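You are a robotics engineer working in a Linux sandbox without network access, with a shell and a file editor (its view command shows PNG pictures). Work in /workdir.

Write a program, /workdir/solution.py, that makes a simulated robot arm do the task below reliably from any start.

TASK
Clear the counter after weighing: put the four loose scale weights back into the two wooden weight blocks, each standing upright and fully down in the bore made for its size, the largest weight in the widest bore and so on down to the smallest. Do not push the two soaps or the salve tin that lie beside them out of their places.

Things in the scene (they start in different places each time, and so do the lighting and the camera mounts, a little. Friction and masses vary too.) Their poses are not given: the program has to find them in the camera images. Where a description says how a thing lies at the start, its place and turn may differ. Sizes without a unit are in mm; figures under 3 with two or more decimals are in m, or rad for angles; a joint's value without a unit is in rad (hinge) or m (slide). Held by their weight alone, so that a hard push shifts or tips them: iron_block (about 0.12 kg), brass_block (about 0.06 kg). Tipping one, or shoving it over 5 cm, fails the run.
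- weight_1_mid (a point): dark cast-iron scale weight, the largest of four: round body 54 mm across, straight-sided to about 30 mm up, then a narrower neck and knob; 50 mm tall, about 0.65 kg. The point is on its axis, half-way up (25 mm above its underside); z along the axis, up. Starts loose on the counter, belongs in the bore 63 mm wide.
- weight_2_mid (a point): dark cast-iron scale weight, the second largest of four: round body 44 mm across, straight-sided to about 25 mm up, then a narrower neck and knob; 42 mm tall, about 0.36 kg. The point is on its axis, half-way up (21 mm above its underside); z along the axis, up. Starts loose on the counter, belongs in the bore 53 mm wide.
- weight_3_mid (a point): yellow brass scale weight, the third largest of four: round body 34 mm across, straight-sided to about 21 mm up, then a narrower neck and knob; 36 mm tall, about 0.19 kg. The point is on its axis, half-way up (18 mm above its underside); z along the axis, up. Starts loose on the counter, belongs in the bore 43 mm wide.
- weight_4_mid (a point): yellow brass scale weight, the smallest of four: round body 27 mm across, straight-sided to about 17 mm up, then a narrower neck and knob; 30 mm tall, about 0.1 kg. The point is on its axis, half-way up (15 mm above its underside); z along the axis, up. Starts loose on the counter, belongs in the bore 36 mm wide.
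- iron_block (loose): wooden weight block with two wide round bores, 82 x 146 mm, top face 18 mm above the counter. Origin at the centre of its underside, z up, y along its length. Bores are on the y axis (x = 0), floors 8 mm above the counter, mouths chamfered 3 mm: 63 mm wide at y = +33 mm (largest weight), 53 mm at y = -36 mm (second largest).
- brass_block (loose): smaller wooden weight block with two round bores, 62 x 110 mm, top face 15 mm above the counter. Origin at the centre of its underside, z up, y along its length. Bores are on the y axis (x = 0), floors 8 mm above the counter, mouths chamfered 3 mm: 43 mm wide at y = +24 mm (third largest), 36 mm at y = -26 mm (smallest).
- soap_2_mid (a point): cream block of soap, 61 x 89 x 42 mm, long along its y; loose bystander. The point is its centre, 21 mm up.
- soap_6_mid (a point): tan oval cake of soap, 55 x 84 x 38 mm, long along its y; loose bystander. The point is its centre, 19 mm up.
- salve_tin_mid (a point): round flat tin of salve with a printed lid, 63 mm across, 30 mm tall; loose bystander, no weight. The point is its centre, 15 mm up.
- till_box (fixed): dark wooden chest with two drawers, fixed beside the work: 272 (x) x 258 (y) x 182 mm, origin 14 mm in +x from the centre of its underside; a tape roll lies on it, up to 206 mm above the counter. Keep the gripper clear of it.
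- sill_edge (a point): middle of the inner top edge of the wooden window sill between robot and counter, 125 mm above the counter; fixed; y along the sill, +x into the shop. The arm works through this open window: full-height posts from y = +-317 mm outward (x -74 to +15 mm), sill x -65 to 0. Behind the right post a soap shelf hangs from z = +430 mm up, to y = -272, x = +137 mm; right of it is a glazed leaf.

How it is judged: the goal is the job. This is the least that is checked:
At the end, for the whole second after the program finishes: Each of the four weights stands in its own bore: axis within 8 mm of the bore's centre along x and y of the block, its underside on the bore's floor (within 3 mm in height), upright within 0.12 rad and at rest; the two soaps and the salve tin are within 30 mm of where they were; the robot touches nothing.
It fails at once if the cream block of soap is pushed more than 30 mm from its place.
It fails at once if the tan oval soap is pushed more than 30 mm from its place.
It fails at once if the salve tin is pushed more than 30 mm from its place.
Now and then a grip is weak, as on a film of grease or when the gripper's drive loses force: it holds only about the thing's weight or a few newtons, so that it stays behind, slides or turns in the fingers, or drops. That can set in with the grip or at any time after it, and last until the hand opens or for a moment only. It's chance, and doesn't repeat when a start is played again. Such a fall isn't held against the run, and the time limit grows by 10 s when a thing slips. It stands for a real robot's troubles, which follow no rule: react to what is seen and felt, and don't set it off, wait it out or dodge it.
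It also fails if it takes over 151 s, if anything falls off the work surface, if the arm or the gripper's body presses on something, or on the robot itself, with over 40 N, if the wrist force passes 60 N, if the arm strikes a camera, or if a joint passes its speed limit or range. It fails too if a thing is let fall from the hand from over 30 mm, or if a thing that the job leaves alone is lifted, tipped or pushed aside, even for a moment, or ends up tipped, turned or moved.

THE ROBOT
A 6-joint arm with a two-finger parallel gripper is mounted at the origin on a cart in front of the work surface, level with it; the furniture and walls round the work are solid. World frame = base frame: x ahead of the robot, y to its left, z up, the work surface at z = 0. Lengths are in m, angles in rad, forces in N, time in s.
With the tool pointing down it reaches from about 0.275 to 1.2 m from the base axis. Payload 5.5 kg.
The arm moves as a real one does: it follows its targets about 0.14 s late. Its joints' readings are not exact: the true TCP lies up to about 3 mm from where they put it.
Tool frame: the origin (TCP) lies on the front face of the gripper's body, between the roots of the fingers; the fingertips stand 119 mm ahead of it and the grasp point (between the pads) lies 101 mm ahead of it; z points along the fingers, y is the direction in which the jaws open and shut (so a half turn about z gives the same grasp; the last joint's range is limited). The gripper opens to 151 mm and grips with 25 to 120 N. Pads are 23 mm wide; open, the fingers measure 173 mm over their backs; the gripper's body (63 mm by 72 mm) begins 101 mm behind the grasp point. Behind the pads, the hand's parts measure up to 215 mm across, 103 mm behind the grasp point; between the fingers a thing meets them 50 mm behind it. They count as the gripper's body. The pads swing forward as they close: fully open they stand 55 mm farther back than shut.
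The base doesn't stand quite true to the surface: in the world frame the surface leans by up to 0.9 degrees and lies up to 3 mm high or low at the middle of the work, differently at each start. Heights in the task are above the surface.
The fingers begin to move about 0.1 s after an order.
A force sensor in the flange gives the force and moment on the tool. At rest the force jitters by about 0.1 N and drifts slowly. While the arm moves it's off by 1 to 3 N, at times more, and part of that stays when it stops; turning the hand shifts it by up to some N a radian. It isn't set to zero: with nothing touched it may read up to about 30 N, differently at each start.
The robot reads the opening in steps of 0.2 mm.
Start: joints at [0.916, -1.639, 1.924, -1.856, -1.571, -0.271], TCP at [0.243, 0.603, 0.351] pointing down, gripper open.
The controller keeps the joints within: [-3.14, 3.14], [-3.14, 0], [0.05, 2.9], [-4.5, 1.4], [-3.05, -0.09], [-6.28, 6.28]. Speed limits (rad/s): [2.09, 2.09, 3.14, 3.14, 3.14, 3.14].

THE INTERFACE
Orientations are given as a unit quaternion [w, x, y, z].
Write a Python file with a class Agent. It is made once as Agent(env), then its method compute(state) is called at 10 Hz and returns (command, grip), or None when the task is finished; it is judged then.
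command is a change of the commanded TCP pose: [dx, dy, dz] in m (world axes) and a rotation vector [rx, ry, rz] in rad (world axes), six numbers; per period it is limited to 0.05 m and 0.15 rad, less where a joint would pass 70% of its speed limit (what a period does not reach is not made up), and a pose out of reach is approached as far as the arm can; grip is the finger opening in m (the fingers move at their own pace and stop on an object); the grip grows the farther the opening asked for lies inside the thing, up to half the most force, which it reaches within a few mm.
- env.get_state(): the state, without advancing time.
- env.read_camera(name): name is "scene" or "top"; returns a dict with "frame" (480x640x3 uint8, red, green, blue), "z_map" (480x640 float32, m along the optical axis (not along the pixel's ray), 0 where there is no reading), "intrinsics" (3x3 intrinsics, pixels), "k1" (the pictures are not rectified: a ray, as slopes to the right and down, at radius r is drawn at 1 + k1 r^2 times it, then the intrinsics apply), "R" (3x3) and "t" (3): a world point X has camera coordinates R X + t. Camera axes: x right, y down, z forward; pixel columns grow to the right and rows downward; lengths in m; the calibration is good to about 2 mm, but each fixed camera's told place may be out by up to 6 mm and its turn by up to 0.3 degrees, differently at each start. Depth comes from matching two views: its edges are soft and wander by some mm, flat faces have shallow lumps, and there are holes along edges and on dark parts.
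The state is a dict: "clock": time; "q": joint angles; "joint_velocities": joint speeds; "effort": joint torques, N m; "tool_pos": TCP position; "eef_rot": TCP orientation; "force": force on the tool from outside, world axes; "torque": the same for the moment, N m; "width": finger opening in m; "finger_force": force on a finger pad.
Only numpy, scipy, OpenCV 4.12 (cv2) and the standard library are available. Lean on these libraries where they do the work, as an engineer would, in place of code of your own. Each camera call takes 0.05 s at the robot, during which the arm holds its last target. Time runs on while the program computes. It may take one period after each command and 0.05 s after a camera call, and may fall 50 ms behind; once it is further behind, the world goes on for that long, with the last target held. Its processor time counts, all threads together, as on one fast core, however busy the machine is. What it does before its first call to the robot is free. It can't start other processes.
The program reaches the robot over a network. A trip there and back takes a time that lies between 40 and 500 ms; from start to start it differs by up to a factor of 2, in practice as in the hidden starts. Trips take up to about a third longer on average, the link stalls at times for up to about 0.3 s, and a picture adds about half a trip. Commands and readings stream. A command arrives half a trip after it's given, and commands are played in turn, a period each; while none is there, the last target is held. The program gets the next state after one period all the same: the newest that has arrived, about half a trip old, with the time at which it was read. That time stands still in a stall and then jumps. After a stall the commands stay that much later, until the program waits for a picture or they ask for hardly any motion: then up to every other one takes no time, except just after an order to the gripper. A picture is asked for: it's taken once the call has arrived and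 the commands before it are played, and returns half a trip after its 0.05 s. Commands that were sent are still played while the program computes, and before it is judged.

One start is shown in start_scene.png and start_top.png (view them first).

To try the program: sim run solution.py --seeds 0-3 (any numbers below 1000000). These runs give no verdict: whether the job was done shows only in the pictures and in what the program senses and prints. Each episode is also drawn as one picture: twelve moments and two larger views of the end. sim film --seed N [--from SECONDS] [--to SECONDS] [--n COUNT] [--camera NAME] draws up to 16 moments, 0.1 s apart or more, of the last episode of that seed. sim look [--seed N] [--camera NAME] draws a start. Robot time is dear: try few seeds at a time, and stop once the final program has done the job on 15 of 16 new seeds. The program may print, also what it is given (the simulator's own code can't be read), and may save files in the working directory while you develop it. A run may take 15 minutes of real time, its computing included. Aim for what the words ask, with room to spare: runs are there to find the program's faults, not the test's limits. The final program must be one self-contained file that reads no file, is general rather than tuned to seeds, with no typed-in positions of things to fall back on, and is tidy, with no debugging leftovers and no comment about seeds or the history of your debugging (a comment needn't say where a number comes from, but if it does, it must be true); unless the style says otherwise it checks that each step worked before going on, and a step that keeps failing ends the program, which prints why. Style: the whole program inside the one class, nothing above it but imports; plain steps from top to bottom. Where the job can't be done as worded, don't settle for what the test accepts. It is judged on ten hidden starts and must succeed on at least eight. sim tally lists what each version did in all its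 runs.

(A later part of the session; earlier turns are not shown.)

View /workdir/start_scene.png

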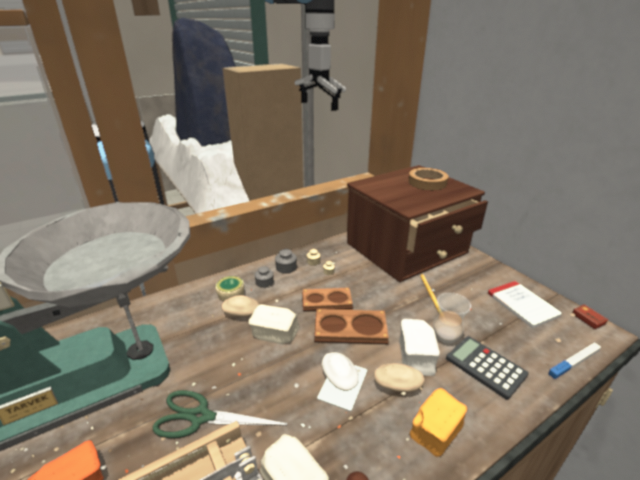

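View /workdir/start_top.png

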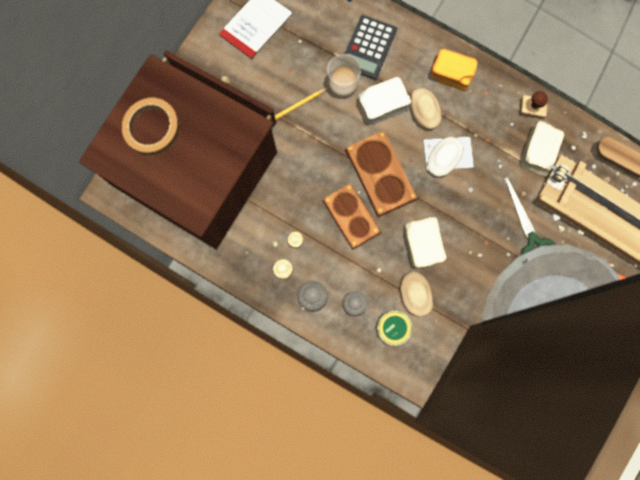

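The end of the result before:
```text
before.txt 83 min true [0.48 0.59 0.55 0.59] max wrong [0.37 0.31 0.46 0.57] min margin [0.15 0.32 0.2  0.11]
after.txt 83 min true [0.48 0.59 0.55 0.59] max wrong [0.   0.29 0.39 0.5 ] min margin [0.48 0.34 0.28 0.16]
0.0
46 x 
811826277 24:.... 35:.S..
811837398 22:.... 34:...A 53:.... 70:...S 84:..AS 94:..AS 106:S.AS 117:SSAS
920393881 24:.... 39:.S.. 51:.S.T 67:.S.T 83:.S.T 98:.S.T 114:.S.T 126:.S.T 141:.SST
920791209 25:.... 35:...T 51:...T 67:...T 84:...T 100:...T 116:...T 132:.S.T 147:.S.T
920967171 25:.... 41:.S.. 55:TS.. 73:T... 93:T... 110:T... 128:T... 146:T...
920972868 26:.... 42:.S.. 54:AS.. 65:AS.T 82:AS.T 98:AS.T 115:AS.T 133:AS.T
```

```bash
cd /workdir; md5sum solution.py; timeout 3400 sim run solution.py --seeds 4000-4007 > final3.txt 2>&1; cat final3.txt
```

```text
018c7b4d9c04b577027bd1bce8d508ec  solution.py
seed 4000: ran (95.27 s, 3.55 s of it while the program computed)
  peaks (forces smoothed over 0.04 s; joint_speed as a share of its limit): {'wrist_N': 13.45, 'joint_speed': 0.43}
  printed:
     12.7 s  counter felt +4.1 mm from where it was seen
     24.7 s  cameras and arm differ by [2.  0.9] mm
     24.7 s  weight 2 goes to its bore, with 8 mm of room
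     39.4 s  weight 2 touched down +1.1 mm from the planned height
     42.8 s  weight 1 goes to its bore, with 9 mm of room
     58.7 s  weight 1 touched down +0.6 mm from the planned height
     62.3 s  weight 4 goes to its bore, with 14 mm of room
     74.3 s  weight 4 touched down +0.6 mm from the planned height
     77.5 s  weight 3 goes to its bore, with 9 mm of room
     89.9 s  weight 3 touched down +1.0 mm from the planned height
     93.2 s  all four weights stand in their bores, [0.5, 0.7, 0.6, 1.0] mm off centre
seed 4001: ran (113.07 s, 6.12 s of it while the program computed)
  peaks (forces smoothed over 0.04 s; joint_speed as a share of its limit): {'wrist_N': 27.57, 'joint_speed': 0.43}
  printed:
     13.0 s  counter felt +1.7 mm from where it was seen
     25.1 s  cameras and arm differ by [ 3.1 -3.5] mm
     25.1 s  weight 2 goes to a free spot, with 14 mm of room
     31.6 s  weight 2 slipped from the fingers
     34.2 s  weight 2 goes to its bore, with 8 mm of room
     41.1 s  weight 2 slipped from the fingers
     44.1 s  weight 2 goes to its bore, with 9 mm of room
     60.3 s  weight 2 touched down +0.8 mm from the planned height
     63.6 s  weight 1 goes to its bore, with 10 mm of room
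     78.4 s  weight 1 touched down +0.5 mm from the planned height
     81.8 s  weight 4 goes to its bore, with 14 mm of room
     93.3 s  weight 4 touched down +0.6 mm from the planned height
     96.5 s  weight 3 goes to its bore, with 12 mm of room
    107.9 s  weight 3 touched down +0.5 mm from the planned height
    111.0 s  all four weights stand in their bores, [1.9, 2.5, 1.0, 1.2] mm off centre
seed 4002: ran (92.82 s, 3.52 s of it while the program computed)
  peaks (forces smoothed over 0.04 s; joint_speed as a share of its limit): {'wrist_N': 15.42, 'joint_speed': 0.49}
  printed:
     11.7 s  counter felt +3.6 mm from where it was seen
     23.0 s  cameras and arm differ by [-1.1  2.5] mm
     23.0 s  weight 2 goes to its bore, with 12 mm of room
     36.8 s  weight 2 touched down +0.6 mm from the planned height
     40.2 s  weight 1 goes to its bore, with 12 mm of room
     55.7 s  weight 1 touched down +1.1 mm from the planned height
     59.3 s  weight 3 goes to its bore, with 13 mm of room
     71.2 s  weight 3 touched down +0.9 mm from the planned height
     74.4 s  weight 4 goes to its bore, with 5 mm of room
     87.6 s  weight 4 touched down +0.1 mm from the planned height
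     90.9 s  all four weights stand in their bores, [1.4, 1.4, 1.6, 2.2] mm off centre
seed 4003: ran (99.12 s, 4.26 s of it while the program computed)
  peaks (forces smoothed over 0.04 s; joint_speed as a share of its limit): {'wrist_N': 15.6, 'joint_speed': 0.45}
  printed:
     15.7 s  counter felt -3.9 mm from where it was seen
     27.2 s  cameras and arm differ by [2.  1.9] mm
     27.2 s  weight 4 goes to its bore, with 13 mm of room
     40.2 s  weight 4 touched down +1.8 mm from the planned height
     43.6 s  weight 3 goes to its bore, with 11 mm of room
     59.3 s  weight 3 touched down +0.6 mm from the planned height
     62.9 s  weight 1 goes to its bore, with 13 mm of room
     76.6 s  weight 1 touched down +1.6 mm from the planned height
     79.8 s  weight 2 goes to its bore, with 5 mm of room
     93.6 s  weight 2 touched down +1.2 mm from the planned height
     97.0 s  all four weights stand in their bores, [1.6, 1.1, 2.3, 1.0] mm off centre
seed 4004: ran (93.12 s, 3.56 s of it while the program computed)
  peaks (forces smoothed over 0.04 s; joint_speed as a share of its limit): {'wrist_N': 30.08, 'joint_speed': 0.46}
  printed:
     14.4 s  counter felt +0.0 mm from where it was seen
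     26.2 s  cameras and arm differ by [ 2.1 -4.4] mm
     26.2 s  weight 4 goes to its bore, with 13 mm of room
     38.5 s  weight 4 touched down +1.0 mm from the planned height
     41.8 s  weight 3 goes to its bore, with 10 mm of room
     54.3 s  weight 3 touched down +0.7 mm from the planned height
     57.7 s  weight 1 goes to its bore, with 12 mm of room
     71.8 s  weight 1 touched down +1.2 mm from the planned height
     75.0 s  weight 2 goes to its bore, with 9 mm of room
     88.2 s  weight 2 touched down +1.2 mm from the planned height
     91.1 s  all four weights stand in their bores, [0.7, 0.3, 0.3, 0.2] mm off centre
seed 4005: ran (92.68 s, 3.63 s of it while the program computed)
  peaks (forces smoothed over 0.04 s; joint_speed as a share of its limit): {'wrist_N': 16.79, 'joint_speed': 0.44}
  printed:
     15.9 s  counter felt -5.0 mm from where it was seen
     27.4 s  cameras and arm differ by [0.  0.6] mm
     27.4 s  weight 1 goes to its bore, with 12 mm of room
     40.5 s  weight 1 touched down +1.4 mm from the planned height
     43.8 s  weight 2 goes to its bore, with 12 mm of room
     55.9 s  weight 2 touched down +0.6 mm from the planned height
     58.8 s  weight 4 goes to its bore, with 13 mm of room
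     70.6 s  weight 4 touched down +1.3 mm from the planned height
     73.9 s  weight 3 goes to its bore, with 12 mm of room
     87.5 s  weight 3 touched down +1.7 mm from the planned height
     90.8 s  all four weights stand in their bores, [0.3, 1.2, 1.0, 1.3] mm off centre
seed 4006: ran (116.19 s, 5.3 s of it while the program computed)
  peaks (forces smoothed over 0.04 s; joint_speed as a share of its limit): {'wrist_N': 17.53, 'joint_speed': 0.43}
  printed:
     19.0 s  counter felt -9.1 mm from where it was seen
     31.0 s  cameras and arm differ by [ 1.1 -0. ] mm
     31.0 s  weight 1 goes to its bore, with 1 mm of room
     47.0 s  weight 1 touched down +1.6 mm from the planned height
     50.4 s  weight 2 goes to its bore, with 9 mm of room
     56.5 s  weight 2 slipped from the fingers
     59.2 s  weight 2 goes to its bore, with 9 mm of room
     65.5 s  weight 2 slipped from the fingers
     68.4 s  weight 2 goes to its bore, with 9 mm of room
     81.6 s  weight 2 touched down +2.1 mm from the planned height
     84.9 s  weight 4 goes to its bore, with 14 mm of room
     97.2 s  weight 4 touched down -0.3 mm from the planned height
    100.3 s  weight 3 goes to its bore, with 5 mm of room
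    111.1 s  weight 3 touched down +1.0 mm from the planned height
    114.1 s  all four weights stand in their bores, [2.6, 2.5, 1.7, 0.5] mm off centre
seed 4007: ran (93.54 s, 3.78 s of it while the program computed)
  peaks (forces smoothed over 0.04 s; joint_speed as a share of its limit): {'wrist_N': 19.47, 'joint_speed': 0.44}
  printed:
     13.1 s  counter felt +0.7 mm from where it was seen
     24.9 s  cameras and arm differ by [2.  0.3] mm
     24.9 s  weight 2 goes to its bore, with 12 mm of room
     39.4 s  weight 2 touched down -0.0 mm from the planned height
     42.7 s  weight 1 goes to its bore, with 14 mm of room
     57.6 s  weight 1 touched down +2.3 mm from the planned height
     61.2 s  weight 4 goes to its bore, with 12 mm of room
     74.3 s  weight 4 touched down -0.1 mm from the planned height
     77.2 s  weight 3 goes to its bore, with 13 mm of room
     88.3 s  weight 3 touched down +1.0 mm from the planned height
     91.7 s  all four weights stand in their bores, [1.1, 0.0, 0.5, 0.4] mm off centre
seed 4000 drawn, picture: /workdir/pics/film_91_4000.png
seed 4001 drawn, picture: /workdir/pics/film_91_4001.png
seed 4002 drawn, picture: /workdir/pics/film_91_4002.png
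seed 4003 drawn, picture: /workdir/pics/film_91_4003.png
seed 4004 drawn, picture: /workdir/pics/film_91_4004.png
seed 4005 drawn, picture: /workdir/pics/film_91_4005.png
seed 4006 drawn, picture: /workdir/pics/film_91_4006.png
seed 4007 drawn, picture: /workdir/pics/film_91_4007.png
8 run
```

```bash
cd /workdir; timeout 3400 sim run solution.py --seeds 4008-4015 > final4.txt 2>&1; grep -v "touched down [+-][0-2]" final4.txt | grep -v drawn; python3 - <<'E'
import cv2,glob,numpy as np
for k in (0,1):
    T=[]
    for s in range(4000+8*k,4008+8*k):
        im=cv2.imread(sorted(glob.glob(f'pics/film_*_{s}.png'))[-1]);t=cv2.resize(im[675+110:675+360,190:440],(400,400),interpolation=cv2.INTER_CUBIC)
        cv2.putText(t,str(s),(5,25),0,.8,(0,255,255),2);T.append(t)
    cv2.imwrite(f'ends{k}.png',np.vstack([np.hstack(T[:4]),np.hstack(T[4:])]))
E
sim tally | tail -2
```

View /workdir/ends0.png

View /workdir/ends1.png

```text
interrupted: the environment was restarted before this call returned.
```

```text
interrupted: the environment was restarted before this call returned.
```

```text
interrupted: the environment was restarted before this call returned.
```

Call bash:
```json
{"restart": true}
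```

```bash
cd /workdir; md5sum solution.py; ls -la final4.txt ends?.png; cat final4.txt; ls pics | grep _40; pgrep -af "sim run"; timeout 40 sim tally | tail -3
```

```text
018c7b4d9c04b577027bd1bce8d508ec  solution.py
-rw-r--r-- 1 agent agent 4704 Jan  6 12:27 final4.txt
seed 4008: ran (89.51 s, 3.64 s of it while the program computed)
  peaks (forces smoothed over 0.04 s; joint_speed as a share of its limit): {'wrist_N': 16.03, 'joint_speed': 0.43}
  printed:
     11.4 s  counter felt +2.9 mm from where it was seen
     23.2 s  cameras and arm differ by [ 2.1 -2.5] mm
     23.2 s  weight 2 goes to its bore, with 15 mm of room
     36.9 s  weight 2 touched down +0.8 mm from the planned height
     40.2 s  weight 1 goes to its bore, with 3 mm of room
     55.7 s  weight 1 touched down +1.1 mm from the planned height
     59.1 s  weight 4 goes to its bore, with 12 mm of room
     69.7 s  weight 4 touched down +0.4 mm from the planned height
     72.6 s  weight 3 goes to its bore, with 12 mm of room
     84.6 s  weight 3 touched down +0.8 mm from the planned height
     87.5 s  all four weights stand in their bores, [0.5, 1.8, 1.6, 1.7] mm off centre
seed 4009: ran (90.92 s, 3.46 s of it while the program computed)
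  peaks (forces smoothed over 0.04 s; joint_speed as a share of its limit): {'wrist_N': 24.85, 'joint_speed': 0.43}
  printed:
     12.1 s  counter felt +4.5 mm from where it was seen
     24.0 s  cameras and arm differ by [ 0.1 -0.2] mm
     24.0 s  weight 4 goes to its bore, with 12 mm of room
     36.8 s  weight 4 touched down +1.4 mm from the planned height
     40.2 s  weight 3 goes to its bore, with 10 mm of room
     52.1 s  weight 3 touched down +1.0 mm from the planned height
     55.6 s  weight 1 goes to its bore, with 14 mm of room
     70.5 s  weight 1 touched down +1.1 mm from the planned height
     73.8 s  weight 2 goes to its bore, with 14 mm of room
     85.9 s  weight 2 touched down +0.9 mm from the planned height
     89.0 s  all four weights stand in their bores, [1.3, 1.1, 2.0, 2.5] mm off centre
seed 4010: ran (122.73 s, 5.41 s of it while the program computed)
  peaks (forces smoothed over 0.04 s; joint_speed as a share of its limit): {'wrist_N': 24.18, 'joint_speed': 0.38}
  printed:
     13.3 s  counter felt +3.6 mm from where it was seen
     24.9 s  cameras and arm differ by [1.4 1.3] mm
     24.9 s  weight 2 goes to its bore, with 14 mm of room
     38.7 s  weight 2 touched down +1.2 mm from the planned height
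     42.2 s  weight 1 goes to its bore, with 11 mm of room
     60.5 s  weight 1 touched down +1.5 mm from the planned height
     64.0 s  weight 3 goes to its bore, with 14 mm of room
     69.8 s  weight 3 slipped from the fingers
     72.7 s  weight 3 goes to its bore, with 14 mm of room
     85.2 s  weight 3 touched down +1.2 mm from the planned height
     88.4 s  weight 4 goes to a free spot, with 9 mm of room
    101.1 s  weight 4 touched down -0.5 mm from the planned height
    104.9 s  weight 4 goes to its bore, with 13 mm of room
    117.4 s  weight 4 touched down +0.7 mm from the planned height
    120.6 s  all four weights stand in their bores, [0.7, 0.9, 1.0, 1.3] mm off centre
seed 4011: ran (99.09 s, 3.88 s of it while the program computed)
  peaks (forces smoothed over 0.04 s; joint_speed as a share of its limit): {'wrist_N': 14.55, 'joint_speed': 0.42}
  printed:
     14.5 s  counter felt +0.6 mm from where it was seen
     26.7 s  cameras and arm differ by [-3.  -1.7] mm
     26.7 s  weight 4 goes to its bore, with 12 mm of room
     39.7 s  weight 4 touched down +1.0 mm from the planned height
     43.4 s  weight 3 goes to its bore, with 12 mm of room
     58.4 s  weight 3 touched down -0.1 mm from the planned height
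     61.8 s  weight 1 goes to its bore, with 13 mm of room
     76.2 s  weight 1 touched down +1.2 mm from the planned height
     79.3 s  weight 2 goes to its bore, with 7 mm of room
     94.1 s  weight 2 touched down +0.7 mm from the planned height
     97.0 s  all four weights stand in their bores, [0.6, 3.3, 2.7, 0.8] mm off centre
seed 4012: ran (94.5 s, 4.02 s of it while the program computed)
  peaks (forces smoothed over 0.04 s; joint_speed as a share of its limit): {'wrist_N': 18.05, 'joint_speed': 0.42}
  printed:
     14.9 s  counter felt -0.7 mm from where it was seen
     26.6 s  cameras and arm differ by [-2.3 -4.4] mm
     26.6 s  weight 4 goes to its bore, with 14 mm of room
     37.9 s  weight 4 touched down +4.8 mm from the planned height
     41.2 s  weight 3 goes to its bore, with 10 mm of room
     54.9 s  weight 3 touched down +1.4 mm from the planned height
     58.4 s  weight 2 goes to its bore, with 17 mm of room
     71.4 s  weight 2 touched down +0.7 mm from the planned height
     74.6 s  weight 1 goes to its bore, with 7 mm of room
     89.5 s  weight 1 touched down +1.0 mm from the planned height
     92.6 s  all four weights stand in their bores, [1.5, 1.8, 1.7, 1.7] mm off centre
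film_91_4000.png
film_91_4001.png
film_91_4002.png
film_91_4003.png
film_91_4004.png
film_91_4005.png
film_91_4006.png
film_91_4007.png
version 9, solution.py: 8 runs, on seeds 2000-2007; peak wrist force 30 N, highest fall 0 mm, largest shift of a thing to be left alone 0 mm
version 10, solution.py: 9 runs, on seeds 2000,3000-3007; peak wrist force 65 N, highest fall 5 mm, largest shift of a thing to be left alone 2 mm
version 11, solution.py as it stands: 16 runs, on seeds 4000-4015; peak wrist force 30 N, highest fall 13 mm, largest shift of a thing to be left alone 0 mm
ls: cannot access 'ends?.png': No such file or directory
```

```bash
cd /workdir; timeout 400 sim run solution.py --seeds 4013-4015 > final5.txt 2>&1; grep -v "goes to its" final5.txt
for s in 4008 4009 4010 4011 4012; do t=$(grep "seed $s: ran" final4.txt | sed 's/.*ran (\([0-9.]*\) s.*/\1/'); timeout 20 sim film --seed $s --from $(python3 -c "print($t-1)") --to $t --n 1 --camera top; done
timeout 30 python3 - <<'E'
import cv2,glob,numpy as np
T=[]
for s in range(4000,4016):
    f=glob.glob(f'pics/film_*_{s}.png');p=glob.glob(f'pics/part_*_{s}.png')
    t=cv2.imread(f[-1])[675+110:675+340,200:430] if f else cv2.imread(p[-1])[110:340,200:430] if p else np.zeros((9,9,3),np.uint8)
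    t=cv2.resize(t,(380,380),interpolation=cv2.INTER_CUBIC);cv2.putText(t,str(s),(5,25),0,.8,(0,255,255),2);T.append(t)
cv2.imwrite('ends.png',np.vstack([np.hstack(T[i:i+4]) for i in range(0,16,4)]))
E
timeout 20 sim tally | tail -1; md5sum solution.py; grep -nE "seed|debug|pickle|open\(|TODO" solution.py; grep -nE "^[^ ]" solution.py
```

View /workdir/ends.png

```text
seed 4013: ran (112.13 s, 4.46 s of it while the program computed)
  peaks (forces smoothed over 0.04 s; joint_speed as a share of its limit): {'wrist_N': 18.84, 'joint_speed': 0.39}
  printed:
     14.5 s  counter felt +0.6 mm from where it was seen
     25.7 s  cameras and arm differ by [1.6 2.1] mm
     39.3 s  weight 2 touched down +0.6 mm from the planned height
     42.7 s  weight 1 goes to a free spot, with 12 mm of room
     57.4 s  weight 1 touched down +0.1 mm from the planned height
     75.4 s  weight 1 touched down +1.0 mm from the planned height
     91.8 s  weight 3 touched down +1.4 mm from the planned height
    106.6 s  weight 4 touched down +0.4 mm from the planned height
    110.1 s  all four weights stand in their bores, [0.9, 1.4, 1.1, 0.7] mm off centre
seed 4014: ran (127.49 s, 5.67 s of it while the program computed)
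  peaks (forces smoothed over 0.04 s; joint_speed as a share of its limit): {'wrist_N': 16.02, 'joint_speed': 0.43}
  printed:
     11.6 s  counter felt +4.6 mm from where it was seen
     24.0 s  cameras and arm differ by [-4.  -0.7] mm
     24.0 s  weight 4 goes to a free spot, with 10 mm of room
     38.1 s  weight 4 touched down -0.0 mm from the planned height
     55.1 s  weight 4 touched down +0.6 mm from the planned height
     72.9 s  weight 3 touched down +0.8 mm from the planned height
     88.4 s  weight 2 touched down +2.0 mm from the planned height
     91.5 s  weight 1 goes to a free spot, with 8 mm of room
    104.8 s  weight 1 touched down +0.5 mm from the planned height
    122.2 s  weight 1 touched down -0.1 mm from the planned height
    125.4 s  all four weights stand in their bores, [1.1, 1.2, 1.8, 1.7] mm off centre
seed 4015: ran (94.93 s, 3.73 s of it while the program computed)
  peaks (forces smoothed over 0.04 s; joint_speed as a share of its limit): {'wrist_N': 24.2, 'joint_speed': 0.39}
  printed:
     13.4 s  counter felt +3.3 mm from where it was seen
     25.6 s  cameras and arm differ by [ 4.1 -0.7] mm
     39.8 s  weight 1 touched down +1.9 mm from the planned height
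     55.6 s  weight 4 touched down +1.8 mm from the planned height
     72.6 s  weight 3 touched down +0.7 mm from the planned height
     89.7 s  weight 2 touched down +0.7 mm from the planned height
     92.8 s  all four weights stand in their bores, [0.4, 0.9, 0.9, 1.3] mm off centre
seed 4013 drawn, picture: /workdir/pics/film_102_4013.png
seed 4014 drawn, picture: /workdir/pics/film_102_4014.png
seed 4015 drawn, picture: /workdir/pics/film_102_4015.png
3 run
picture: /workdir/pics/part_6_4008.png
picture: /workdir/pics/part_7_4009.png
picture: /workdir/pics/part_8_4010.png
picture: /workdir/pics/part_9_4011.png
picture: /workdir/pics/part_10_4012.png
version 11, solution.py as it stands: 19 runs, on seeds 4000-4015; peak wrist force 30 N, highest fall 13 mm, largest shift of a thing to be left alone 0 mm
018c7b4d9c04b577027bd1bce8d508ec  solution.py
1:import itertools
3:import cv2
4:import numpy as np
5:from scipy import ndimage, optimize, sparse, spatial
6:from scipy.spatial.transform import Rotation
9:class Agent:
```

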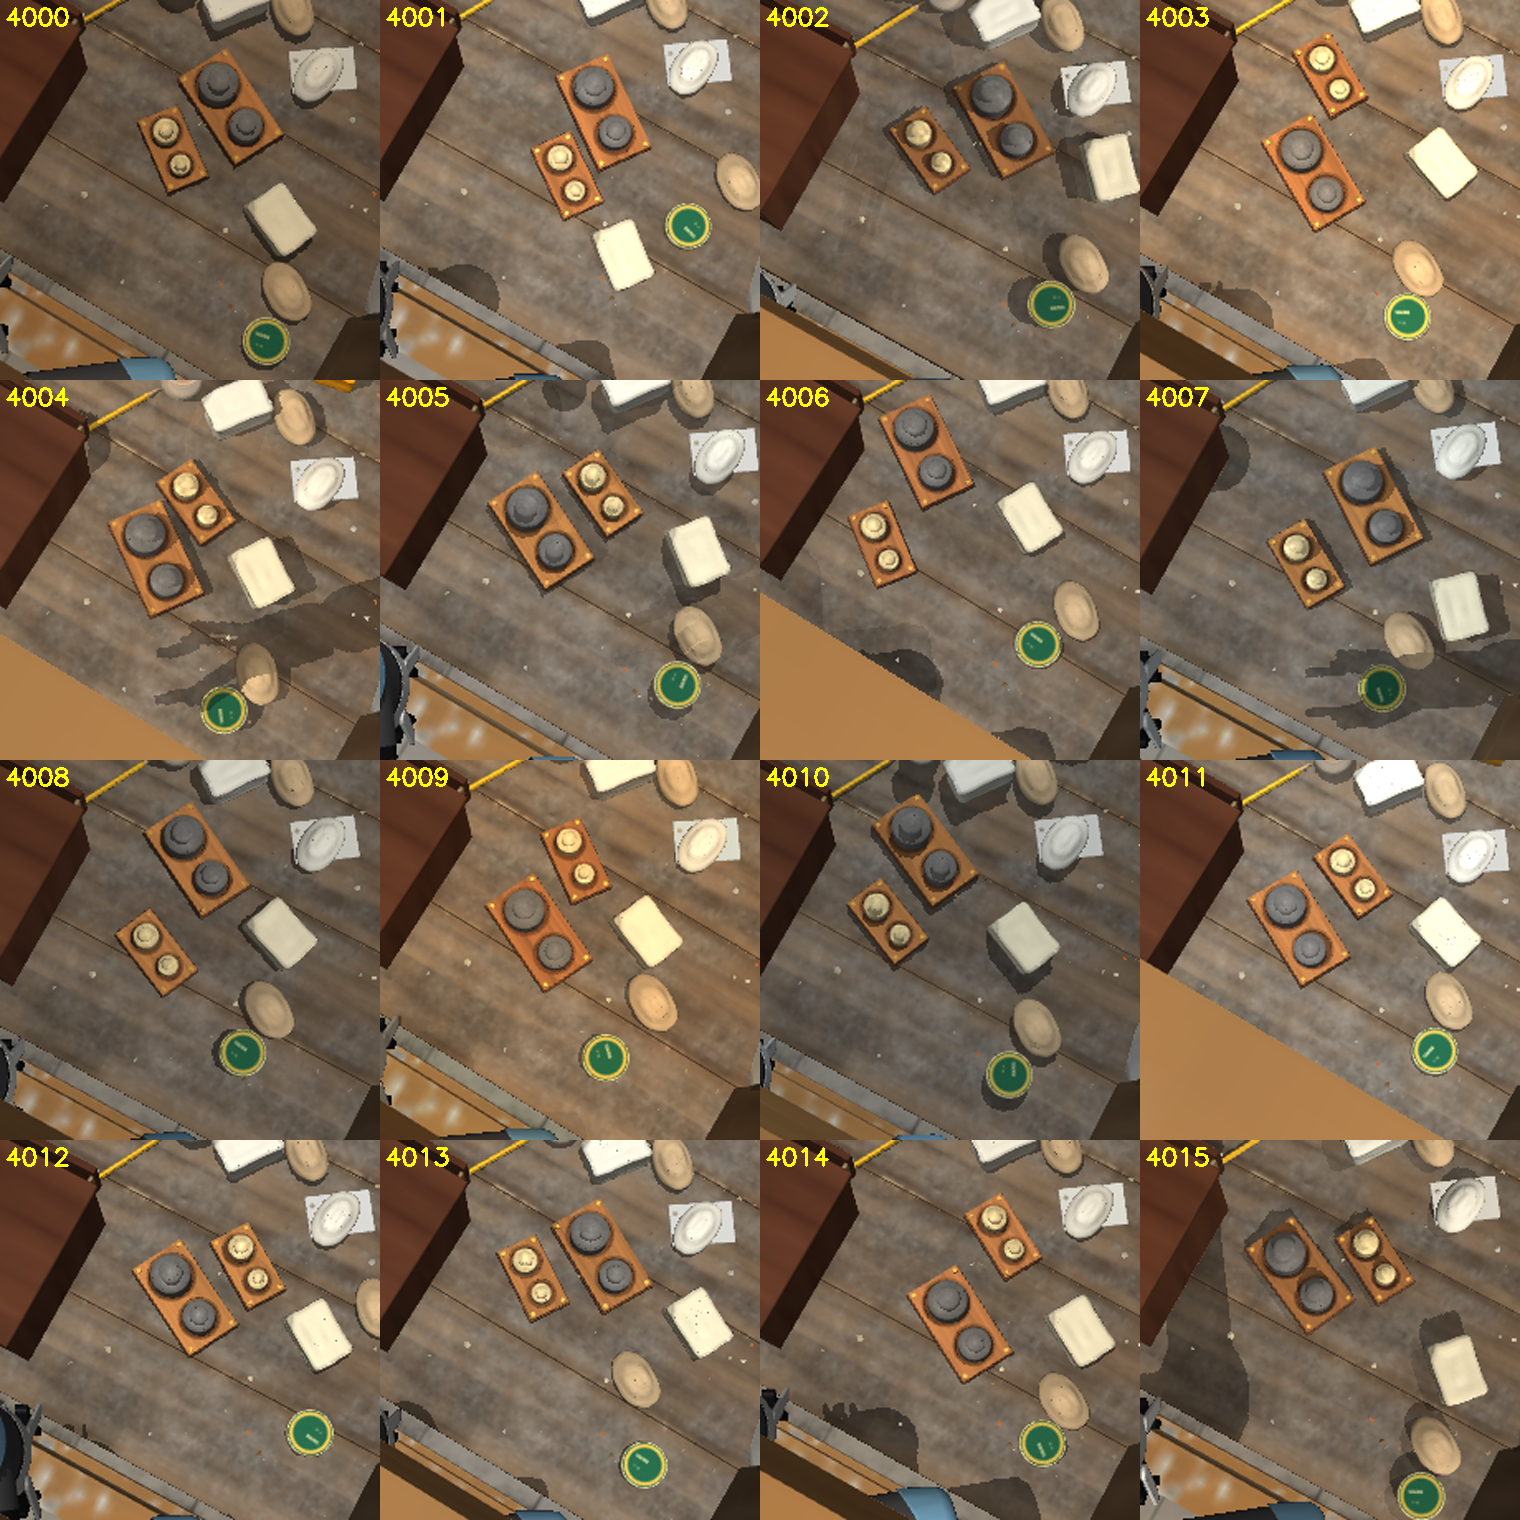

